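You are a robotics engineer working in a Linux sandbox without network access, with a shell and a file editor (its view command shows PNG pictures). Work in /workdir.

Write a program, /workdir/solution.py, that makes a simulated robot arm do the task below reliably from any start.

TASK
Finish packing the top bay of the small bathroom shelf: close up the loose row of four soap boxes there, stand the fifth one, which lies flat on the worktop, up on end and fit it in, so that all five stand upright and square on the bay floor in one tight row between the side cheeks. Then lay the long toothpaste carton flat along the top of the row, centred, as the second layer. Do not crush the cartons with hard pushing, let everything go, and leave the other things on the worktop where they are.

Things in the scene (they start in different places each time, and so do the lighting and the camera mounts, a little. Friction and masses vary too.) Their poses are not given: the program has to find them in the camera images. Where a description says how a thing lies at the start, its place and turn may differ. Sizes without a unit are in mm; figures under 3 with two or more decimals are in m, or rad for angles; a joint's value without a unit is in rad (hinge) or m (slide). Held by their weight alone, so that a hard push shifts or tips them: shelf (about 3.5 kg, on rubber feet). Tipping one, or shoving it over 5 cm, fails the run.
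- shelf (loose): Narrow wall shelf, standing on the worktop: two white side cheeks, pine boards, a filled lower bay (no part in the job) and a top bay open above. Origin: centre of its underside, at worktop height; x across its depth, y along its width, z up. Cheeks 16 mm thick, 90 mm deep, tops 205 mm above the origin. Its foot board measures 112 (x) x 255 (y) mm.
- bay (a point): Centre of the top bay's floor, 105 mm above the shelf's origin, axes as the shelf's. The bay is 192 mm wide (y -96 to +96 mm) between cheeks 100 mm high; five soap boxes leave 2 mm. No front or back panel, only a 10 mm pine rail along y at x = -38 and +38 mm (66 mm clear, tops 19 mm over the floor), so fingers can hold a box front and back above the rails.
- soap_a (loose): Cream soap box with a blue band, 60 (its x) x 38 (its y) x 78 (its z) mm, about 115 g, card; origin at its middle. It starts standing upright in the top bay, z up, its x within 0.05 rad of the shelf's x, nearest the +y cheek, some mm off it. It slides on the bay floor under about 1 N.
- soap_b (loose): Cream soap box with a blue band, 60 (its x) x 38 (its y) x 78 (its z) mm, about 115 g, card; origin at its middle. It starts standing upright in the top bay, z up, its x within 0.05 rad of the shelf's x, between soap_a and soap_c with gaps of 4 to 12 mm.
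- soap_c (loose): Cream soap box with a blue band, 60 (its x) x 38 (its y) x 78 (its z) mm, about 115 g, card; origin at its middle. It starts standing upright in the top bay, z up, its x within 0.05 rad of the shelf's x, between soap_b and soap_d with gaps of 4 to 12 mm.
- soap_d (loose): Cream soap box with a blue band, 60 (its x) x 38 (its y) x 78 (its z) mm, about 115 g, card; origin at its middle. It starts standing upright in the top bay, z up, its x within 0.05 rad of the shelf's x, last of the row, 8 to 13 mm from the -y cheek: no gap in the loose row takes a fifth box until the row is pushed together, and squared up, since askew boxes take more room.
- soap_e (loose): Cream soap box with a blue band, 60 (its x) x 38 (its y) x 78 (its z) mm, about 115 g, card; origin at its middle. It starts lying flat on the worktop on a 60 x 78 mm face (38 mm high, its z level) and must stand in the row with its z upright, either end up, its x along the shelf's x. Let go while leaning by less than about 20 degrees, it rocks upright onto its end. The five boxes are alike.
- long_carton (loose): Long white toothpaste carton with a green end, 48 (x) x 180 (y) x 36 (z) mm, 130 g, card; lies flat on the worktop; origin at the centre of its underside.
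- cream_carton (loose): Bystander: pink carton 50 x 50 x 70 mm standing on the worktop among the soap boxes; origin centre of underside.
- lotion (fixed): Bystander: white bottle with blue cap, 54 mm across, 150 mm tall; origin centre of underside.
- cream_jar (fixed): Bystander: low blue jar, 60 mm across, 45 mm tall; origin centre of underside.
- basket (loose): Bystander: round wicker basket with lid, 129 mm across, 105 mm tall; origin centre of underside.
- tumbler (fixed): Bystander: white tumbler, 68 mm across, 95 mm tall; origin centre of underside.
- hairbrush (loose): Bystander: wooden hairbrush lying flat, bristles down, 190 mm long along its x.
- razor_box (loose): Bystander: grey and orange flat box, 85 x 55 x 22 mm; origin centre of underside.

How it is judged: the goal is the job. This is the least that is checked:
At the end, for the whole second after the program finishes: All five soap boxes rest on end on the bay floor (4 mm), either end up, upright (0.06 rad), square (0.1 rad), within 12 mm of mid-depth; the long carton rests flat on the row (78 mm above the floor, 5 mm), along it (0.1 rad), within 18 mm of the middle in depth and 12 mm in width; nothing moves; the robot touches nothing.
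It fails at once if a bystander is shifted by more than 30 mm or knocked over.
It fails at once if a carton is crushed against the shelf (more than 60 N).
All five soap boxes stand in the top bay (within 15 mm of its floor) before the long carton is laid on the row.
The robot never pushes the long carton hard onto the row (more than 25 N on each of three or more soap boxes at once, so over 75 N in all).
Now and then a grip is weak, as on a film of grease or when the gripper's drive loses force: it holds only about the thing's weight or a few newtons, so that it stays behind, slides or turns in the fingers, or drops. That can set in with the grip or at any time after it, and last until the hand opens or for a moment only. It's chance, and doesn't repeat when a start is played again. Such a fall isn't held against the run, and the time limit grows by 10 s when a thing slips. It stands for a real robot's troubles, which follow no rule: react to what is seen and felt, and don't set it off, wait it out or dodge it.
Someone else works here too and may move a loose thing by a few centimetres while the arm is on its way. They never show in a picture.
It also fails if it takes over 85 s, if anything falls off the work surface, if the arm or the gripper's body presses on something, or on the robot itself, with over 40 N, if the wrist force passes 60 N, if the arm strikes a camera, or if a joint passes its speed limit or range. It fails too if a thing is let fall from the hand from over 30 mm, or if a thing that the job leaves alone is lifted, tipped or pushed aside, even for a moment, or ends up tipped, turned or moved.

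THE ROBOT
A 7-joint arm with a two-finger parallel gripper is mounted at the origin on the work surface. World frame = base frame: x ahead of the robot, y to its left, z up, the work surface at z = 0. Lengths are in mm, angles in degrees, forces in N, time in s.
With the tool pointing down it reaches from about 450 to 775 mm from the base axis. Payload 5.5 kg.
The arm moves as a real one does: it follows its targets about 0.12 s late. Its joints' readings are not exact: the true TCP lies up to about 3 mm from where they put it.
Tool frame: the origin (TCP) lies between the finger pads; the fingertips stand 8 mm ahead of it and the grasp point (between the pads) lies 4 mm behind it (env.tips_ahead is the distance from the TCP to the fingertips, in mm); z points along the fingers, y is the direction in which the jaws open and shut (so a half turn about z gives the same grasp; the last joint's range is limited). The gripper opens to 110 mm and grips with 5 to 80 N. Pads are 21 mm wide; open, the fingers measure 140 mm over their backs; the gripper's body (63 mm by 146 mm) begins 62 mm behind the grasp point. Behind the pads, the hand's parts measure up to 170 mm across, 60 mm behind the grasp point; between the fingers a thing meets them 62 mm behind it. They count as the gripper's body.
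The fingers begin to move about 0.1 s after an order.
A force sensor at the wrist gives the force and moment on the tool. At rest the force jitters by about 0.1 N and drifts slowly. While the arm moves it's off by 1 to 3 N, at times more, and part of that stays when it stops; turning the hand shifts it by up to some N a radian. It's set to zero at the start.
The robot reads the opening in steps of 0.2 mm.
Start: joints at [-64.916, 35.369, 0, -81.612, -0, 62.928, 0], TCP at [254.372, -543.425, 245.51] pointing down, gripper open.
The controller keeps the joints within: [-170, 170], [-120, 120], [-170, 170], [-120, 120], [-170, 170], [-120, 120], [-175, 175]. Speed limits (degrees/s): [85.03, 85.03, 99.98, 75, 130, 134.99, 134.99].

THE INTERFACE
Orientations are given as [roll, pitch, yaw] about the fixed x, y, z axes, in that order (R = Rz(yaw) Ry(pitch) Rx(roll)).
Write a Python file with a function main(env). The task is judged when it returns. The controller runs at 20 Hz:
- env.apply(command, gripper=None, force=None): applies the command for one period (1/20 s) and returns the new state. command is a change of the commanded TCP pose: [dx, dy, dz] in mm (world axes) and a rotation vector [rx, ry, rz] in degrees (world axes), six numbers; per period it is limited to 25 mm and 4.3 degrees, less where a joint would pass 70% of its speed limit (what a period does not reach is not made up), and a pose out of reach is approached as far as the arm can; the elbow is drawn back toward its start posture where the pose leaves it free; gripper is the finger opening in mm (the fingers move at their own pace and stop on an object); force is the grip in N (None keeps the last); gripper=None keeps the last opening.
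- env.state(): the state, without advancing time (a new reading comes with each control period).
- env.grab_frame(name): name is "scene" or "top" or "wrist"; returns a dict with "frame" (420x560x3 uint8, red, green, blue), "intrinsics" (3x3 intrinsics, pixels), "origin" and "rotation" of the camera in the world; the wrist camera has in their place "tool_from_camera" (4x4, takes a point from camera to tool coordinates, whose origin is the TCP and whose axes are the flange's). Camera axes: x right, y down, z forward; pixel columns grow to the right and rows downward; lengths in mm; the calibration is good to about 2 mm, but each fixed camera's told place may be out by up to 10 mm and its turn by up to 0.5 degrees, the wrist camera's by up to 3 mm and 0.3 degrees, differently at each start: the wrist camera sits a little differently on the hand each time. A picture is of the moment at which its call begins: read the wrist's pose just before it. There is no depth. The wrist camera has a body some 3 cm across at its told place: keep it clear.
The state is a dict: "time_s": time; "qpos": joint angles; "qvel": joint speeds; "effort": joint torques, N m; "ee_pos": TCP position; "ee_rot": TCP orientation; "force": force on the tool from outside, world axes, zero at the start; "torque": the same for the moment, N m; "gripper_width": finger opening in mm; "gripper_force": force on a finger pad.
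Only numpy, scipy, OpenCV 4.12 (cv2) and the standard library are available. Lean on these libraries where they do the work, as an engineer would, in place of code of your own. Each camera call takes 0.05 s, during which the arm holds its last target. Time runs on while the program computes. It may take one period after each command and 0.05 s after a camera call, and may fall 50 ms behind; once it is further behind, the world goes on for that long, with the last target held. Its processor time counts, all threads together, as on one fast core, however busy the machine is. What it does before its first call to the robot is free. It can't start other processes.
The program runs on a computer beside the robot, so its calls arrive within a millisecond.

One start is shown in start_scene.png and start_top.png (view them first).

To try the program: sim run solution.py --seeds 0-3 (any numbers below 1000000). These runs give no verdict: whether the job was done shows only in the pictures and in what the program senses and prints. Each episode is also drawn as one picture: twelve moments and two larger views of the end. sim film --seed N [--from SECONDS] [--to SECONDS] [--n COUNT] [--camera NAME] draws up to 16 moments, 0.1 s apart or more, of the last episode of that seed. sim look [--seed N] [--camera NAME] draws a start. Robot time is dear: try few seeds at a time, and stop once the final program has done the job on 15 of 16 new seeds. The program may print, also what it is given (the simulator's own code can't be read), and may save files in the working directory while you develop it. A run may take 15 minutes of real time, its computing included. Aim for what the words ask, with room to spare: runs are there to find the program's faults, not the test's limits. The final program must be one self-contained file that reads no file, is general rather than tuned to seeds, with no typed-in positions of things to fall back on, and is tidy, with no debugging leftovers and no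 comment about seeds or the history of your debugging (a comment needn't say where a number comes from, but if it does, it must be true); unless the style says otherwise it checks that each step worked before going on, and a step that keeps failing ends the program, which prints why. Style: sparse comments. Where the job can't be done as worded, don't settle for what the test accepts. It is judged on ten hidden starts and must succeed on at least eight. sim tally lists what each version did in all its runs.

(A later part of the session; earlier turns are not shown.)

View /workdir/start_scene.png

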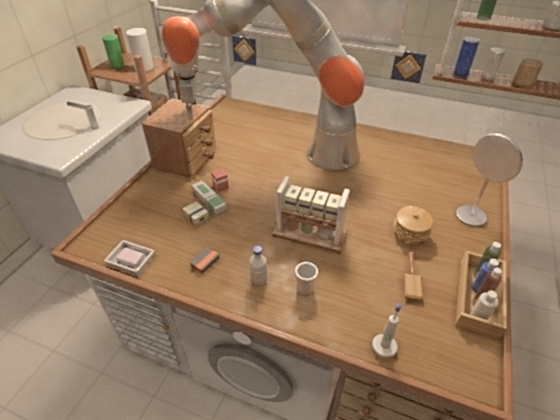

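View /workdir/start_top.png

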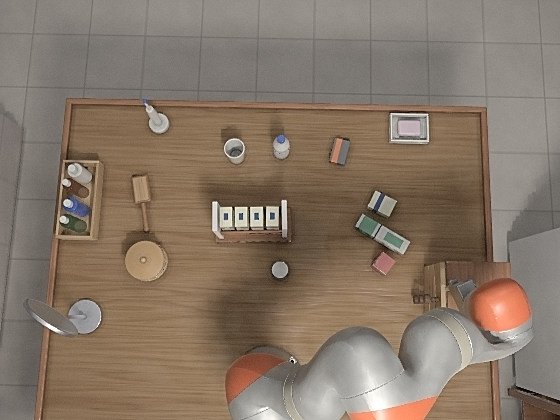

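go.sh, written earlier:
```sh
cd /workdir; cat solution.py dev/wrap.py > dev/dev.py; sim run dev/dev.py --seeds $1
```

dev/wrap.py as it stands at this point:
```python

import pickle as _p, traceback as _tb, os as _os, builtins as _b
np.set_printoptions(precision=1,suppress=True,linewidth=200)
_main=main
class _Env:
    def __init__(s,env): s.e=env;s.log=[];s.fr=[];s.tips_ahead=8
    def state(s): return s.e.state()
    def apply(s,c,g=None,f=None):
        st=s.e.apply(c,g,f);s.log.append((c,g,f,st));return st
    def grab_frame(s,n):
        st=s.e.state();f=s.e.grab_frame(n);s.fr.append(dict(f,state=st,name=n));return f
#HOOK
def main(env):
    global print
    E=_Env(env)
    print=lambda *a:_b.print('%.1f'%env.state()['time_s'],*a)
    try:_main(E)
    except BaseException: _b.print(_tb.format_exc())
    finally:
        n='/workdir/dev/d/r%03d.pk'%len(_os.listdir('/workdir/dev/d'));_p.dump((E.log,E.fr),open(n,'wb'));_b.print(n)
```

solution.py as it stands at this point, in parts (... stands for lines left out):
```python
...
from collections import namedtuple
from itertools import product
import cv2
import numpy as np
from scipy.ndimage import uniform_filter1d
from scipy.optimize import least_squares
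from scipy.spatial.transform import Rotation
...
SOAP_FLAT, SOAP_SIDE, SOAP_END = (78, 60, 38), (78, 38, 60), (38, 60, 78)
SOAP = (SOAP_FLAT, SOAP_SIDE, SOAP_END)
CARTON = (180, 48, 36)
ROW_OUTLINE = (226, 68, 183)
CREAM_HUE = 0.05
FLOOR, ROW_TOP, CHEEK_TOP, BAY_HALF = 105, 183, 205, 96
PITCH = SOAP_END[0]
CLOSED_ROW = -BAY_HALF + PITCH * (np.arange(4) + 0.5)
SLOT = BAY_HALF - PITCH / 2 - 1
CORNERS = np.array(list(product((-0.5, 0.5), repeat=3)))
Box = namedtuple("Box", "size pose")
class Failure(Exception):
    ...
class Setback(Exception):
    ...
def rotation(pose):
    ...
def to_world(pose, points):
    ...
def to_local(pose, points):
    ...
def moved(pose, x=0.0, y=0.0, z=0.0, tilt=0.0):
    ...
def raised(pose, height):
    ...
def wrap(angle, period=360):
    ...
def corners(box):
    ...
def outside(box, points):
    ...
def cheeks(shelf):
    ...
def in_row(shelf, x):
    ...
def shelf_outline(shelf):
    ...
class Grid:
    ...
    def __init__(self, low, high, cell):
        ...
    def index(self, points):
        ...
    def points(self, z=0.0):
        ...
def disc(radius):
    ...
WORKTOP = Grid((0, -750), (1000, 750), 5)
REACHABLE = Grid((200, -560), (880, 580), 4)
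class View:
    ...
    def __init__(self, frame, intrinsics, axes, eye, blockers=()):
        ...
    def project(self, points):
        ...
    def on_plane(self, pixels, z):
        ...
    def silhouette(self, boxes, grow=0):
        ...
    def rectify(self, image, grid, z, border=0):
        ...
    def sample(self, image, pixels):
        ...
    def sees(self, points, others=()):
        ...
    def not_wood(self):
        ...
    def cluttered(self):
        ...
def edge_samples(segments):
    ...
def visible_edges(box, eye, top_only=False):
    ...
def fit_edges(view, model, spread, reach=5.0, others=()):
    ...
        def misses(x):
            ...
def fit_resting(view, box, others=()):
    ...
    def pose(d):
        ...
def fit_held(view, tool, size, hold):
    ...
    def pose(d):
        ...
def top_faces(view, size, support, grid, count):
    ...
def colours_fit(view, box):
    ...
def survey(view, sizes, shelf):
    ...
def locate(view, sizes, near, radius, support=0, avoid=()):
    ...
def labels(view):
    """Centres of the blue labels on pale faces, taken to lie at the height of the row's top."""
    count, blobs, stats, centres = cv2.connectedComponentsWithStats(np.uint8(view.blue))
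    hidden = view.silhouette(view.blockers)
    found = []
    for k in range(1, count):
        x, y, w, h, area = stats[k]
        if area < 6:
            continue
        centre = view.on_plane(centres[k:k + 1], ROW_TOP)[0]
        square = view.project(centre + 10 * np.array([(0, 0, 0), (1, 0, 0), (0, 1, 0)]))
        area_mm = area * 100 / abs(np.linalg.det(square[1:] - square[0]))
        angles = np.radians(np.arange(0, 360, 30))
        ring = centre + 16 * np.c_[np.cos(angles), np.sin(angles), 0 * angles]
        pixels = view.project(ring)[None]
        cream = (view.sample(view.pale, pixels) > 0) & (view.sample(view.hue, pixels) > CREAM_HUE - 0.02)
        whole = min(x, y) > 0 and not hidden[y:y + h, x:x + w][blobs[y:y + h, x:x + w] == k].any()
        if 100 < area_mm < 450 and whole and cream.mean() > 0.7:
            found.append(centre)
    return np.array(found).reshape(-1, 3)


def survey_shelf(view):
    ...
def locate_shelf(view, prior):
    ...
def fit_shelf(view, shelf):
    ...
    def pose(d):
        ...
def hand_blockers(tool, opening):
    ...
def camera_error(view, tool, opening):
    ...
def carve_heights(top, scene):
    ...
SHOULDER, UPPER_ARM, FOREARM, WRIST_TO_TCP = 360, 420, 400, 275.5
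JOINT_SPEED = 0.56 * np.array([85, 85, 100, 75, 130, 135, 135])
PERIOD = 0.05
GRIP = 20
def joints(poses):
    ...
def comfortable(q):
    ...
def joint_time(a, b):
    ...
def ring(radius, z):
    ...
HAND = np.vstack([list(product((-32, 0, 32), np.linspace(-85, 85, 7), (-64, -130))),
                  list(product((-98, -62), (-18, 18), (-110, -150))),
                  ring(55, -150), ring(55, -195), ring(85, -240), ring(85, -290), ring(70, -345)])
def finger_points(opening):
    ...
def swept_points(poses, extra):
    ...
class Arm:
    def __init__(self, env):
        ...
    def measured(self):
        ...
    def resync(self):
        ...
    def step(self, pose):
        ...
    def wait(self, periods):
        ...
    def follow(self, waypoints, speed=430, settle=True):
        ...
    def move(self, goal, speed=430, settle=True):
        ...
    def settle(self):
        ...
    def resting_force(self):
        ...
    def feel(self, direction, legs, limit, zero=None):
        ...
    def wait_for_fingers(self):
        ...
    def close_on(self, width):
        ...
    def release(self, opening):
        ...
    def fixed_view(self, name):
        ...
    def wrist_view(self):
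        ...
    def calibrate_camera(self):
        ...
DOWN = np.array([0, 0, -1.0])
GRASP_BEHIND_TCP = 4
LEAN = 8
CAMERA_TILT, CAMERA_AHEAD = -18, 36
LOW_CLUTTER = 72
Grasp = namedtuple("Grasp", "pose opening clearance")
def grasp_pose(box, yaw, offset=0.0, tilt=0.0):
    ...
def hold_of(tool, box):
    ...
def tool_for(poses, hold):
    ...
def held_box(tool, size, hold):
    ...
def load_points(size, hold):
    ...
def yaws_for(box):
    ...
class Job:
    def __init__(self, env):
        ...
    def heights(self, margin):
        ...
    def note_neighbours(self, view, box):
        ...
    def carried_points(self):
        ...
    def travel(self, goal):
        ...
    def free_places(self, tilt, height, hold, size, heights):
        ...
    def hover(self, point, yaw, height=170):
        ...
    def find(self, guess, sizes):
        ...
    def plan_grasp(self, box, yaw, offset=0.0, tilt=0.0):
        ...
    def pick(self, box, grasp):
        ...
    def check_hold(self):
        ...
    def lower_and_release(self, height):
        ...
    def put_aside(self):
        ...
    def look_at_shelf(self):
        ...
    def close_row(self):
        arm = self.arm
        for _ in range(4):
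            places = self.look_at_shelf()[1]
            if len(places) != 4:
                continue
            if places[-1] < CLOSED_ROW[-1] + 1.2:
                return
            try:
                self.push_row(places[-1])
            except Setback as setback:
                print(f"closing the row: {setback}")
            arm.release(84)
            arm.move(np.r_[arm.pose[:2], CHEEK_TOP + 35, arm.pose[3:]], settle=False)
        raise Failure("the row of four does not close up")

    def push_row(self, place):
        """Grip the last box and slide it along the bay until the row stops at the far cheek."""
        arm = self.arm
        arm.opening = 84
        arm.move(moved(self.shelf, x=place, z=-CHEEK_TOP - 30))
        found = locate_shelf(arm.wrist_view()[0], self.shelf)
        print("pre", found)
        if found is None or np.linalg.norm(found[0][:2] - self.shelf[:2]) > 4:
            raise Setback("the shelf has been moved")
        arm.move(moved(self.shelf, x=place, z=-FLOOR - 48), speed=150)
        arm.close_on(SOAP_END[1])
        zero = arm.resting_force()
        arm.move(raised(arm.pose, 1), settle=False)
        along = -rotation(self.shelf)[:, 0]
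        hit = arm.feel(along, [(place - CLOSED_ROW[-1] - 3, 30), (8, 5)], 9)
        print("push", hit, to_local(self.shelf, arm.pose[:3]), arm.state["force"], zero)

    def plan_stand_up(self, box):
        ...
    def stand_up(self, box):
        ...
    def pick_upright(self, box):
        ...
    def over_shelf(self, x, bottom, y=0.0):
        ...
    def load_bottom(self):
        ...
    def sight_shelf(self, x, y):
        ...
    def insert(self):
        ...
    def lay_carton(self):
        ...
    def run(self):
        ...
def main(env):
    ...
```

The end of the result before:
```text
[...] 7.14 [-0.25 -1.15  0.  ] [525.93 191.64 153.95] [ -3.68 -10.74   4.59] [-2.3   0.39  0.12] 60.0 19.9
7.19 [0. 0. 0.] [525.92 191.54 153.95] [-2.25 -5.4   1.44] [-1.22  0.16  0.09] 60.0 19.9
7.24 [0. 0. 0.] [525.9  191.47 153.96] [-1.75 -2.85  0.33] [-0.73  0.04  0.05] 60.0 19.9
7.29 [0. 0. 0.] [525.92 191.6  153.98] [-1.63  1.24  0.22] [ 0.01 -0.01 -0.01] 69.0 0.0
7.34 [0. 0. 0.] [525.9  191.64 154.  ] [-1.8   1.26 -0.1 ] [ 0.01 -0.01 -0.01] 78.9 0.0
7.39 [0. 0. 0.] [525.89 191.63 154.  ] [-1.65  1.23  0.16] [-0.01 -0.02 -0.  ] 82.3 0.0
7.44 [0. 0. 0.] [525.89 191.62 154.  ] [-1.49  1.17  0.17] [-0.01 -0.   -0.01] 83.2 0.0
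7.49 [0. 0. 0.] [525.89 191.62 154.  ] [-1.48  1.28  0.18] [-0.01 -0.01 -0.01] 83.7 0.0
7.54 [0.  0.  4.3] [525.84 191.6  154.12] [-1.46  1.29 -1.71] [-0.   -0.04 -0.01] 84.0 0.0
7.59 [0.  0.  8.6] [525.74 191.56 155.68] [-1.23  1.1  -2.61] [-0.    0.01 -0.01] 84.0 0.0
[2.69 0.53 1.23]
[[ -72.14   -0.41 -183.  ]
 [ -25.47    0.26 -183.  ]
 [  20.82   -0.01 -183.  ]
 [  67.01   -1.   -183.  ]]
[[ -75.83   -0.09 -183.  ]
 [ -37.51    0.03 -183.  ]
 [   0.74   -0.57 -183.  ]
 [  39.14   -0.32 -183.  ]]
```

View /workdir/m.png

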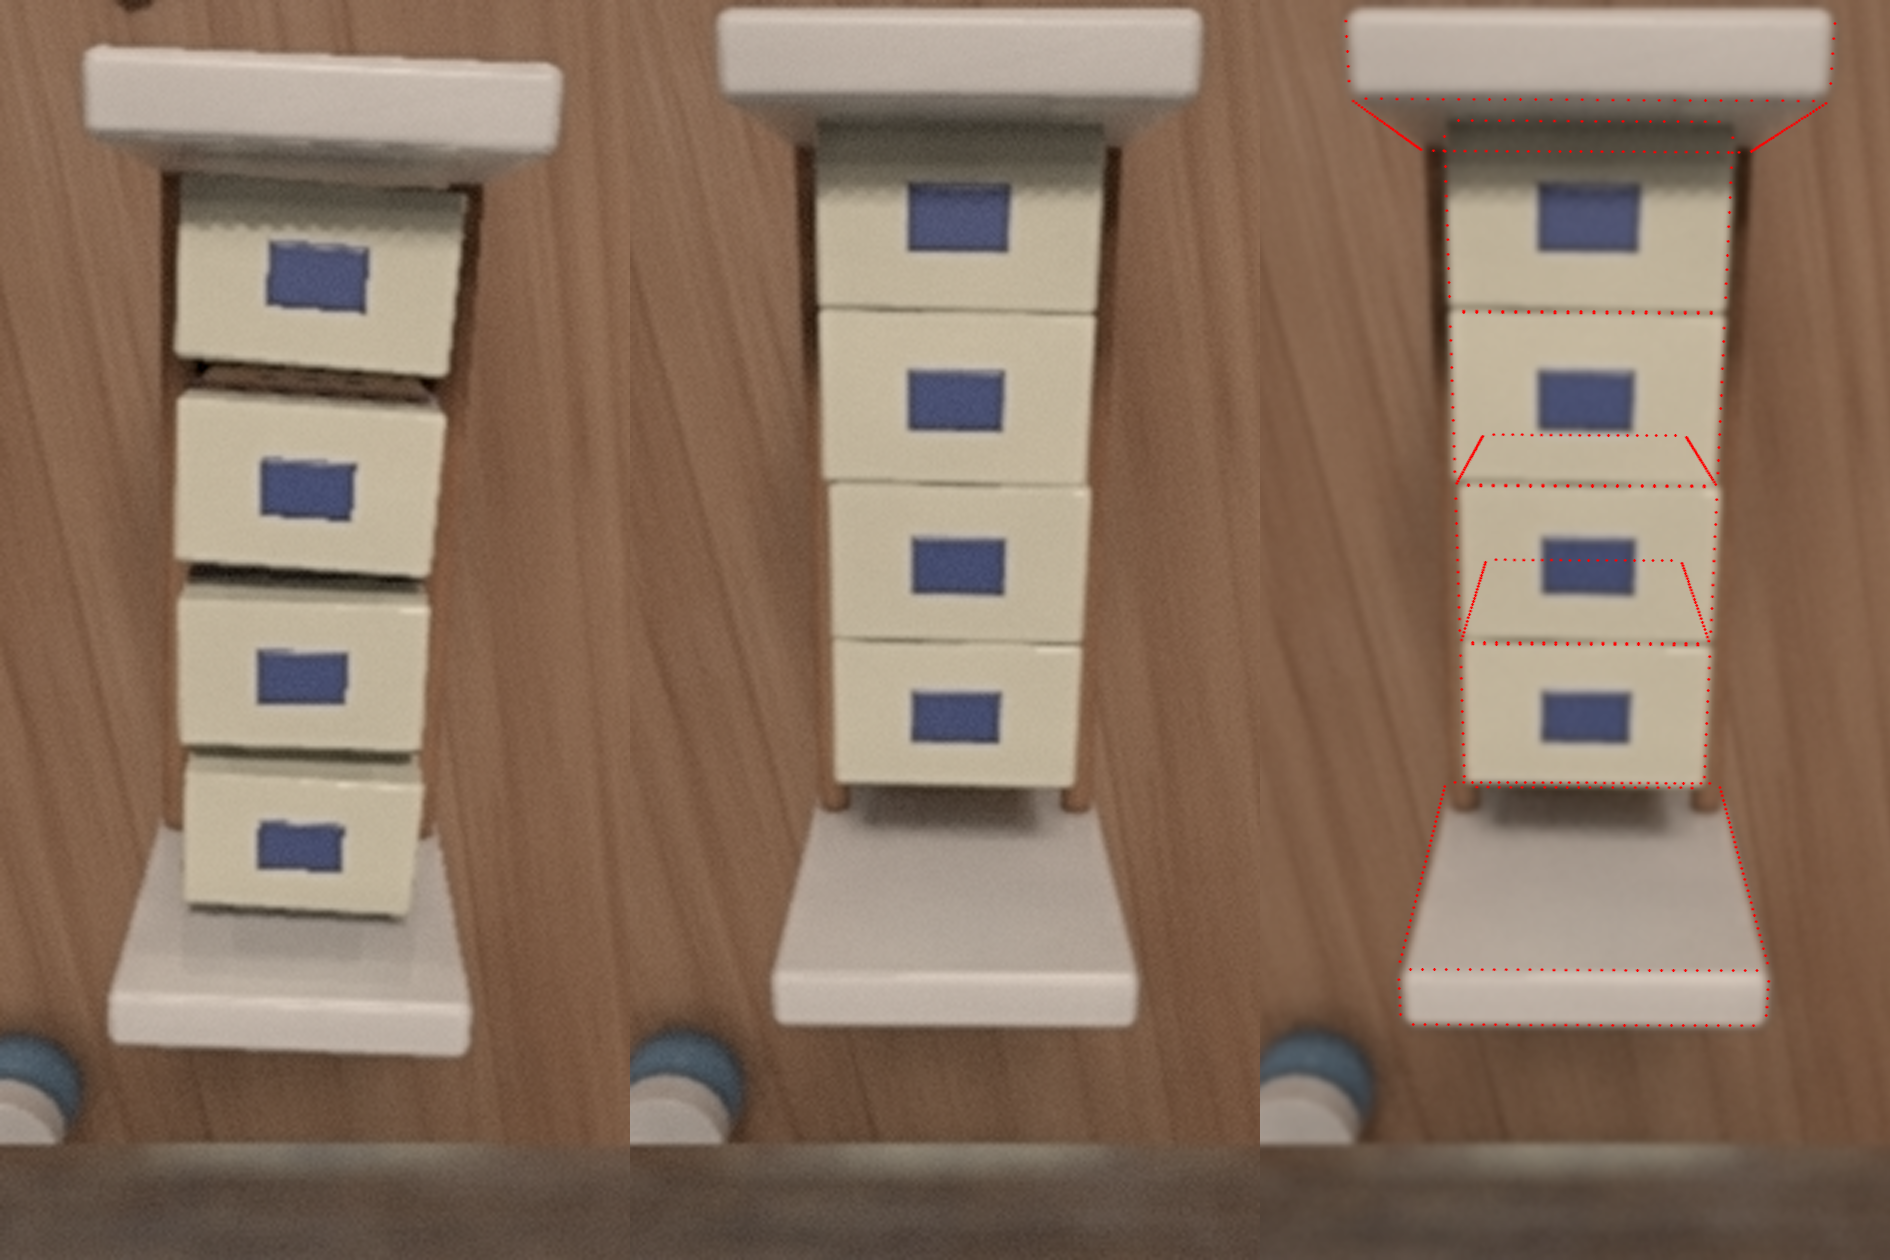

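```bash
cd /workdir; python3 - <<'E'
s=open('solution.py').read()
s=s.replace('''        for _ in range(4):
            places = self.look_at_shelf()[1]
            if len(places) != 4:
                continue
            if places[-1] < CLOSED_ROW[-1] + 1.2:
                return
            try:
                self.push_row(places[-1])
''','''        stopped = False
        for _ in range(5):
            places = self.look_at_shelf()[1]
            if len(places) != 4:
                continue
            if stopped and np.abs(places - CLOSED_ROW).max() < 4:
                return
            try:
                stopped = self.push_row(places[-1])
''')
s=s.replace('''        found = locate_shelf(arm.wrist_view()[0], self.shelf)
        print("pre", found)
        if found is None or np.linalg.norm(found[0][:2] - self.shelf[:2]) > 4:
''','''        seen = to_local(self.shelf, labels(arm.wrist_view()[0]))[:, :2]
        seen = seen[np.abs(seen[:, 1]) < 50]
        if not len(seen) or np.linalg.norm(seen[seen[:, 0].argmax()] - (place, 0)) > 4.5:
''')
s=s.replace('''arm.state["force"], zero)
''','''arm.state["force"], zero)
        return hit
''')
s=s.replace("view.on_plane(centres[k:k + 1], ROW_TOP)","view.on_plane(centres[k:k + 1], ROW_TOP + 1)")
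open('solution.py','w').write(s)
E
bash dev/go.sh 2
```

```text
seed 2: ran (43.08 s, 0.62 s of it while the program computed)
  peaks (forces smoothed over 0.04 s; joint_speed as a share of its limit): {'wrist_N': 31.4, 'joint_speed': 0.63}; upsets: ['soap_e was moved 19 mm at 10.3 s']
  printed:
    3.0 shelf [533.9 228.9   0.  257.9   0. ] [-72.2 -25.7  20.4  66.5]
    7.7 push True [  35.4   -0.  -154. ] [ -4.6 -10.8   4.8] [-1.   1.3  0.1]
    9.1 shelf [534.  229.3   0.  257.7   0. ] [-76.4 -38.1   0.1  38.2]
    11.1 plan 35 [(np.float64(2.5768244141857393), Grasp(pose=array([ 460.8, -232.2,   19.3,  262.6,  -22. ]), opening=84, clearance=np.float32(88.15814)), array([ 569.6, -211.1,   51.7,  249.8,   60. ])), (np.float64(3.0718634339467155), Grasp(pose=array([ 463.3, -212.6,   20. ,  262.6,   42. ]), opening=84, clearance=np.float32(114.567444)), array([599.9,  30.3,  50.6, 287.9, -40. ]))]
    23.2 hold [ 0. 15. -0.] [ 1.1 15.4 -0.8] 0.979381443298969
    23.2 sight (array([536.4, 228.6,   0. , 257.1,   0. ]), array([37.8]))
    25.9 cheek [  78.2    0.  -232. ] [0.4 3.6 0.4]
    28.9 down True 104.96678636878181 [-7.  -4.5 36. ]
    30.3 shelf [534.  229.1   0.  257.8   0. ] [-76.5 -38.3  -0.1  37.9  77. ]
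    30.3 seated (array([ -9.4, -12.1,  -3.2]), 0.47794117647058826)
    38.2 hold [ 0. -1. -0.] [ 0.1 -2.6 -0.7] 0.8857142857142857
    38.2 sight (array([533.8, 228.1,   0. , 258. ,   0. ]), array([-76.8, -38.7,  -0.5,  37.8]))
    40.5 down True 182.96368580180015 [-7.7 -3.4 29.3]
    41.7 final [534.3 228.7   0.  258.    0. ] Box(size=(180, 48, 36), pose=array([533. , 217.7, 201. ,  77.3,   0. ])) [  11.   -1. -201.]
    /workdir/dev/d/r002.pk
seed 2 drawn, picture: /workdir/pics/film_3_2.png
1 run
```

View /workdir/pics/film_3_2.png

```bash
cd /workdir; cat > dev/show.py <<'E'
import pickle,sys,cv2,numpy as np
np.set_printoptions(precision=1,suppress=True,linewidth=170)
log,fr=pickle.load(open('dev/d/r%03d.pk'%int(sys.argv[1]),'rb'))
for r in sys.argv[2:]:
  a,b=map(float,r.split('-'));print()
  for c,g,f,s in log:
    if a<s['time_s']<b: print('%.2f'%s['time_s'],c[:3],s['ee_pos'],s['force'],s['torque']*10,'%.1f %.1f'%(s['gripper_width'],s['gripper_force']))
I=[]
for f in fr[3:]:
    im=f['frame'][...,::-1].copy();cv2.putText(im,'%.1f'%f['state']['time_s'],(5,30),0,1,(0,255,255),2);I.append(cv2.resize(im,None,fx=.8,fy=.8,interpolation=cv2.INTER_AREA))
while len(I)%4:I.append(I[0]*0)
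cv2.imwrite('m.png',np.vstack([np.hstack(I[i:i+4]) for i in range(0,len(I),4)]))
E
python3 dev/show.py 2 6.8-7.8 25.3-29.2 40.1-40.9
```

View /workdir/m.png

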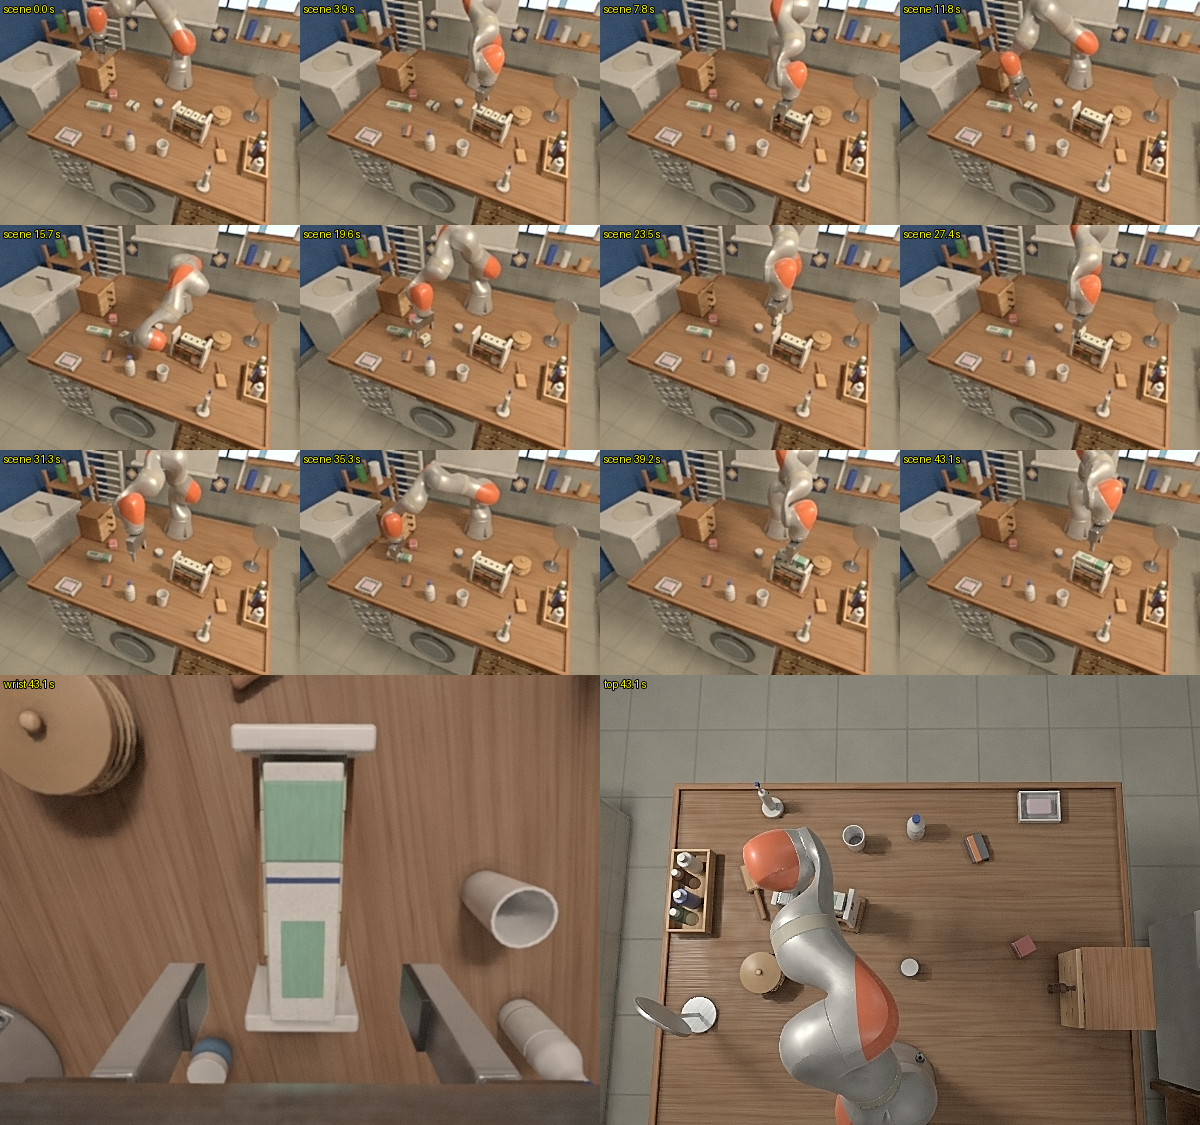

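```text

6.85 [0.1 0.2 0. ] [525.8 191.1 154. ] [-1.4 -0.7  0.1] [-3.1  0.4 -0.2] 59.8 20.0
6.90 [0.1 0.2 0. ] [525.8 191.4 154. ] [-1.6 -0.4 -0. ] [-3.   0.6 -0.1] 59.8 20.0
6.95 [0.1 0.2 0. ] [525.9 191.6 154. ] [-1.6 -0.5 -0.2] [-3.1  0.6 -0.2] 59.8 20.0
7.00 [0.1 0.2 0. ] [525.9 191.9 154. ] [-1.5 -0.4 -0. ] [-3.1  0.4  0.1] 59.8 20.0
7.05 [0.1 0.2 0. ] [526.  192.1 154. ] [-1.7 -0.6  0. ] [-3.1  0.5 -0.1] 59.8 20.0
7.10 [0.1 0.2 0. ] [526.  192.4 154. ] [-1.9 -0.5  0. ] [-3.2  0.5  0.1] 59.8 20.0
7.15 [0.1 0.2 0. ] [526.1 192.6 154. ] [-1.7 -0.3  0.3] [-3.1  0.6 -0.1] 59.8 20.0
7.20 [0.1 0.2 0. ] [526.1 192.8 154. ] [-1.7 -0.7  0.2] [-3.2  0.4 -0.1] 59.8 20.0
7.25 [0.1 0.2 0. ] [526.2 193.1 154. ] [-2.  -0.5 -0.2] [-3.   0.5  0. ] 59.8 20.0
7.30 [0.1 0.2 0. ] [526.2 193.3 154. ] [-1.7 -0.5  0.1] [-3.1  0.6 -0.1] 59.8 20.0
7.35 [0.1 0.2 0. ] [526.3 193.6 154. ] [-2.  -0.3  0. ] [-3.1  0.5 -0. ] 59.8 20.0
7.40 [0.1 0.2 0. ] [526.3 193.8 154. ] [-1.9 -0.4  0.1] [-3.   0.6 -0.1] 59.8 20.0
7.45 [0.1 0.2 0. ] [526.4 194.1 154. ] [-1.8 -0.5 -0. ] [-3.2  0.4 -0. ] 59.8 20.0
7.50 [0.1 0.2 0. ] [526.4 194.2 154. ] [-2.6 -4.3  1.7] [-10.4   1.8   0.2] 59.8 20.0
7.55 [0.1 0.2 0. ] [526.4 194.3 154. ] [-3.3 -6.8  2.9] [-15.2   2.8   0.6] 59.8 20.0
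7.60 [0.1 0.2 0. ] [526.4 194.3 154. ] [-4.2 -9.3  4.1] [-20.1   3.7   0.9] 59.8 20.0
7.65 [-0.2 -1.1  0. ] [526.5 194.3 154. ] [ -4.6 -10.8   4.8] [-22.6   4.6   1.2] 59.8 20.0
7.70 [0. 0. 0.] [526.5 194.2 154. ] [-2.9 -4.7  1.7] [-11.3   2.2   0.7] 59.8 20.0
7.75 [0. 0. 0.] [526.4 194.2 154. ] [-2.3 -2.2  0.1] [-6.2  0.9  0.4] 59.8 20.0

25.34 [-0.1 -0.3  0. ] [519.6 155.4 246.9] [-1.4  0.9 -1.5] [-0.1 -0.1 -0.2] 59.8 20.0
25.39 [-0.1 -0.3  0. ] [519.5 155.1 246.9] [-1.3  1.4 -1.2] [-0.1 -0.2 -0. ] 59.8 20.0
25.44 [-0.1 -0.3  0. ] [519.5 154.8 246.9] [-1.4  1.4 -1.3] [-0.1 -0.2 -0.1] 59.8 20.0
25.49 [-0.1 -0.3  0. ] [519.4 154.5 246.9] [-1.6  1.1 -1.1] [ 0.  -0.1 -0.2] 59.8 20.0
25.54 [-0.1 -0.3  0. ] [519.4 154.2 246.9] [-1.6  1.2 -1. ] [-0.   0.  -0.1] 59.8 20.0
25.59 [-0.1 -0.3  0. ] [519.3 154.  246.9] [-1.6  1.3 -1. ] [-0.1 -0.2 -0.2] 59.8 20.0
25.64 [-0.1 -0.3  0. ] [519.2 153.7 246.9] [-1.4  1.4 -1. ] [-0.  -0.2 -0. ] 59.8 20.0
25.69 [-0.1 -0.3  0. ] [519.2 153.4 246.9] [-1.3  1.1 -0.9] [ 0.1 -0.2 -0.1] 59.8 20.0
25.74 [-0.1 -0.3  0. ] [519.1 153.1 246.9] [-1.4  1.3 -0.8] [ 0.  -0.1 -0. ] 59.8 20.0
25.79 [-0.1 -0.3  0. ] [519.  152.8 246.9] [-1.6  1.3 -1.1] [-0.1 -0.1 -0.3] 59.8 20.0
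25.84 [-0.1 -0.3  0. ] [519.  152.5 246.9] [-1.1  2.5 -0.9] [ 2.6 -0.6  0.1] 59.8 20.0
25.89 [-0.1 -0.3  0. ] [518.9 152.4 247. ] [-0.9  4.2 -0.8] [ 6.6 -0.9  0.5] 59.8 20.0
25.94 [0.2 0.7 0. ] [518.9 152.2 247. ] [-0.9  5.2 -0.6] [ 9.7 -1.1  0.8] 59.8 20.0
25.99 [0.1 0.3 0. ] [518.9 152.4 247. ] [-1.   4.3 -1.3] [ 8.2 -0.6  0.7] 59.8 20.0
26.04 [0.1 0.3 0. ] [518.9 152.5 247. ] [-1.5  2.8 -1.4] [3.7 0.3 0.2] 59.8 20.0
26.09 [0.1 0.3 0. ] [519.  152.7 247. ] [-1.3  0.9 -0.9] [-0.1 -0.1 -0.1] 59.8 20.0
26.14 [ 0.   0.  -1.2] [519.1 153.  246.9] [-1.4  1.3 -0.8] [-0.  -0.1 -0.1] 59.8 20.0
26.19 [ 0.   0.  -1.2] [519.1 153.2 246.5] [-1.2  1.2 -0.7] [-0.  -0.2 -0.2] 59.8 20.0
26.24 [ 0.   0.  -1.2] [519.1 153.3 245.7] [-1.3  1.3 -1. ] [ 0.  -0.2 -0.1] 59.8 20.0
26.29 [ 0.   0.  -1.2] [519.1 153.3 244.6] [-1.5  1.3 -1.3] [-0.  -0.2 -0.1] 59.8 20.0
26.34 [ 0.   0.  -1.2] [519.1 153.3 243.5] [-1.4  1.1 -1.4] [-0.  -0.2 -0.1] 59.8 20.0
26.39 [ 0.   0.  -1.2] [519.1 153.3 242.3] [-1.5  1.1 -1.3] [-0.2 -0.1 -0.1] 59.8 20.0
26.44 [ 0.   0.  -1.2] [519.1 153.3 241.1] [-1.2  1.2 -1. ] [-0.1 -0.1 -0. ] 59.8 20.0
26.49 [ 0.   0.  -1.2] [519.1 153.3 239.9] [-1.6  1.2 -1.1] [-0.1 -0.1 -0.1] 59.8 20.0
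26.54 [ 0.   0.  -1.2] [519.1 153.3 238.7] [-1.5  0.9 -1.4] [ 0.  -0.2 -0.2] 59.8 20.0
26.59 [ 0.   0.  -1.2] [519.1 153.3 237.5] [-1.3  1.1 -1.1] [-0.1 -0.1 -0.1] 59.8 20.0
26.64 [ 0.   0.  -1.2] [519.1 153.3 236.3] [-1.   1.  -1.1] [ 0. -0.  0.] 59.8 20.0
26.69 [ 0.   0.  -1.2] [519.1 153.3 235.1] [-1.2  1.2 -1.1] [-0.  -0.3  0. ] 59.8 20.0
26.74 [ 0.   0.  -1.2] [519.1 153.3 233.9] [-1.3  0.9 -1. ] [-0.  -0.2 -0. ] 59.8 20.0
26.79 [ 0.   0.  -1.2] [519.1 153.3 232.7] [-1.5  1.  -0.6] [ 0.  -0.2 -0. ] 59.8 20.0
26.84 [ 0.   0.  -1.2] [519.1 153.3 231.5] [-1.4  0.9 -1.1] [ 0.  -0.1 -0.1] 59.8 20.0
26.89 [ 0.   0.  -2.5] [519.1 153.3 230.3] [-1.2  1.1 -0.5] [ 0.1 -0.1 -0.1] 59.8 20.0
26.94 [ 0.   0.  -2.5] [519.2 153.3 228.6] [-1.7  1.2 -1. ] [ 0.1 -0.  -0.1] 59.8 20.0
26.99 [ 0.   0.  -2.5] [519.2 153.3 226.5] [-2.   1.7 -1.2] [-0.1 -0.1 -0.1] 59.8 20.0
27.04 [ 0.   0.  -2.5] [519.2 153.3 224.2] [-1.5  1.5 -1.1] [ 0.1 -0.1 -0.1] 59.8 20.0
27.09 [ 0.   0.  -2.5] [519.2 153.3 221.7] [-1.4  1.4 -1.5] [-0.  -0.2 -0.2] 59.8 20.0
27.14 [ 0.   0.  -2.5] [519.1 153.3 219.3] [-1.4  1.5 -1.6] [-0.1 -0.2 -0.2] 59.8 20.0
27.19 [ 0.   0.  -2.5] [519.1 153.3 216.8] [-1.   1.  -1.7] [ 0.1 -0.  -0.2] 59.8 20.0
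27.24 [ 0.   0.  -2.5] [519.1 153.3 214.3] [-1.3  1.3 -2. ] [-0.1 -0.2 -0.2] 59.8 20.0
27.29 [ 0.   0.  -2.5] [519.1 153.3 211.8] [-1.4  1.3 -1.4] [-0.1 -0.1 -0.1] 59.8 20.0
27.34 [ 0.   0.  -2.5] [519.1 153.3 209.3] [-1.7  1.3 -1.2] [-0.1 -0.2 -0.2] 59.8 20.0
27.39 [ 0.   0.  -2.5] [519.1 153.3 206.8] [-1.8  1.4 -1.5] [ 0.  -0.1 -0.1] 59.8 20.0
27.44 [ 0.   0.  -2.5] [519.1 153.3 204.3] [-1.7  1.1 -1.4] [ 0.  -0.1 -0.1] 59.8 20.0
27.49 [ 0.   0.  -2.5] [519.1 153.3 201.8] [-0.8  1.2 -1.4] [ 0.1 -0.1 -0.1] 59.8 20.0
27.54 [ 0.   0.  -2.5] [519.1 153.3 199.3] [-1.4  1.3 -1.1] [-0.  -0.1 -0.2] 59.8 20.0
27.59 [ 0.   0.  -2.5] [519.1 153.3 196.8] [-1.7  0.9 -1.2] [-0.1 -0.1 -0.1] 59.8 20.0
27.64 [ 0.   0.  -2.5] [519.1 153.3 194.3] [-1.2  1.2 -1.2] [ 0.1  0.1 -0.3] 59.8 20.0
27.69 [ 0.   0.  -2.5] [519.1 153.3 191.8] [-1.4  1.3 -1.1] [-0.1 -0.2 -0.1] 59.8 20.0
27.74 [ 0.   0.  -2.5] [519.1 153.3 189.3] [-1.3  1.9 -0.9] [-0.1 -0.2 -0. ] 59.8 20.0
27.79 [ 0.   0.  -1.4] [519.1 153.3 186.8] [-1.   1.  -1.5] [ 0.1 -0.1 -0.2] 59.8 20.0
27.84 [ 0.   0.  -1.4] [519.1 153.3 184.7] [-2.1  1.1 -1.9] [ 0.1 -0.2 -0.1] 59.8 20.0
27.89 [ 0.   0.  -1.4] [519.1 153.3 182.9] [-1.4  1.1 -0.8] [ 0.1 -0.1 -0.1] 59.8 20.0
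27.94 [ 0.   0.  -1.4] [519.1 153.3 181.3] [-1.4  1.6 -1.4] [-0.  -0.3 -0.2] 59.8 20.0
27.99 [ 0.   0.  -1.4] [519.1 153.3 179.9] [-1.1  1.6 -1.2] [ 0.1 -0.2 -0.2] 59.8 20.0
28.04 [ 0.   0.  -1.4] [519.1 153.3 178.4] [-1.2  0.9 -1.3] [-0.  -0.  -0.1] 59.8 20.0
28.09 [ 0.   0.  -1.4] [519.1 153.3 177. ] [-1.5  1.5 -1.2] [ 0.  -0.1 -0.2] 59.8 20.0
28.14 [ 0.   0.  -1.4] [519.1 153.3 175.6] [-1.4  1.1 -1. ] [-0.1 -0.1 -0.1] 59.8 20.0
28.19 [ 0.   0.  -1.4] [519.1 153.3 174.1] [-1.3  1.2 -1. ] [-0.  -0.1 -0.1] 59.8 20.0
28.24 [ 0.   0.  -1.4] [519.1 153.3 172.7] [-1.1  1.2 -1. ] [-0.  -0.2 -0.1] 59.8 20.0
28.29 [ 0.   0.  -1.4] [519.1 153.3 171.3] [-1.5  1.  -1. ] [-0.  -0.2 -0.1] 59.8 20.0
28.34 [ 0.   0.  -1.4] [519.1 153.3 169.8] [-1.2  1.  -0.8] [ 0.  -0.2 -0.1] 59.8 20.0
28.39 [ 0.   0.  -1.4] [519.1 153.3 168.4] [-1.2  1.3 -0.8] [-0.  -0.1 -0.2] 59.8 20.0
28.44 [ 0.   0.  -1.4] [519.1 153.3 167. ] [-1.1  1.4 -1.3] [ 0.  -0.1 -0. ] 59.8 20.0
28.49 [ 0.   0.  -0.9] [519.1 153.3 165.6] [-1.4  1.7 -1.4] [-0.  -0.1 -0.1] 59.8 20.0
28.54 [ 0.   0.  -0.9] [519.1 153.3 164.3] [-1.   1.5 -1.2] [-0.1 -0.3 -0.1] 59.8 20.0
28.59 [ 0.   0.  -0.9] [519.1 153.3 163.3] [-1.3  1.1 -1.5] [ 0.  -0.1 -0.1] 59.8 20.0
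28.64 [ 0.   0.  -0.9] [519.1 153.3 162.4] [-0.9  1.2 -1.1] [ 0.1 -0.1 -0. ] 59.8 20.0
28.69 [ 0.   0.  -0.9] [519.1 153.3 161.5] [-1.   1.3 -1.1] [ 0.1 -0.2 -0.1] 59.8 20.0
28.74 [ 0.   0.  -0.9] [519.1 153.3 160.6] [-0.9  1.4 -0.8] [-0.1 -0.1 -0.1] 59.8 20.0
28.79 [ 0.   0.  -0.9] [519.1 153.3 159.8] [-1.2  1.5 -0.8] [ 0.  -0.1 -0.2] 59.8 20.0
28.84 [ 0.   0.  -0.9] [519.1 153.3 159. ] [-5.2 -2.3 23. ] [-5.5  9.7  0.1] 59.8 20.0
28.89 [0.  0.  1.8] [519.3 153.3 158.8] [-8.2 -3.  35.1] [-8.4 14.7  0. ] 59.8 20.0
28.94 [0. 0. 0.] [519.3 153.3 158.9] [-6.7 -1.3 19.7] [-5.1 10.8  0.1] 59.8 20.0
28.99 [0. 0. 0.] [519.2 153.3 159. ] [-4.1 -0.3 10. ] [-3.4  5.3 -0.2] 59.8 20.0
29.04 [0. 0. 0.] [519.2 153.3 159. ] [-1.5  1.3  0.2] [ 0.   0.  -0.2] 69.0 0.0
29.09 [0. 0. 0.] [519.2 153.3 158.9] [-1.5  1.4 -0.2] [ 0.1 -0.1 -0.1] 78.6 0.0
29.14 [0. 0. 0.] [519.2 153.3 158.9] [-1.5  1.1  0.1] [ 0.1 -0.1 -0.1] 82.3 0.0
29.19 [0. 0. 0.] [519.2 153.3 159. ] [-1.3  1.1  0.2] [ 0.  -0.1 -0.2] 83.2 0.0

40.15 [ 0.   0.  -0.9] [533.7 228.1 205.3] [-1.3  0.8 -1.2] [ 0.1 -0.1 -0. ] 47.9 20.0
40.20 [ 0.   0.  -0.9] [533.7 228.1 204.4] [-1.5  0.9 -1. ] [-0.  -0.2 -0.2] 47.9 20.0
40.25 [ 0.   0.  -0.9] [533.7 228.1 203.5] [-1.   1.2 -1. ] [ 0.2  0.  -0.1] 47.9 20.0
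40.30 [ 0.   0.  -0.9] [533.7 228.1 202.6] [-1.3  1.5 -1.3] [-0.  0.  0.] 47.9 20.0
40.35 [ 0.   0.  -0.9] [533.8 228.1 201.7] [-1.4  1.1 -1. ] [ 0.  -0.1 -0.1] 47.9 20.0
40.40 [ 0.   0.  -0.9] [533.7 228.1 200.8] [-0.7  1.2 -1.2] [-0.  -0.1 -0.2] 47.9 20.0
40.45 [ 0.   0.  -0.9] [533.8 228.1 200. ] [-2.5 -1.6  4.4] [-2.7  1.8  0.3] 47.9 20.0
40.50 [0.  0.  1.8] [533.9 228.1 199.7] [-7.7 -3.4 29.3] [-6.7 13.3  0.4] 47.9 20.0
40.55 [0. 0. 0.] [533.9 228.  199.8] [-5.4 -1.9 12.4] [-3.8  8.   0.3] 47.9 20.0
40.60 [0. 0. 0.] [533.8 228.  199.9] [-3.6 -0.8  4.2] [-2.1  3.5  0.5] 47.9 20.0
40.65 [0. 0. 0.] [533.8 228.1 199.9] [-1.5  1.3 -0.1] [ 0.1 -0.1 -0.2] 56.9 0.0
40.70 [0. 0. 0.] [533.8 228.1 199.9] [-1.6  1.4  0.1] [-0.  -0.2 -0.1] 71.1 0.0
40.75 [0. 0. 0.] [533.8 228.1 199.9] [-1.7  1.3 -0. ] [ 0.1 -0.2 -0.2] 77.0 0.0
40.80 [0. 0. 0.] [533.8 228.1 199.9] [-1.4  1.5 -0.1] [-0.1 -0.2 -0.1] 78.9 0.0
40.85 [0. 0. 0.] [533.8 228.1 199.9] [-1.5  1.4 -0.2] [ 0.1 -0.  -0. ] 79.6 0.0
```

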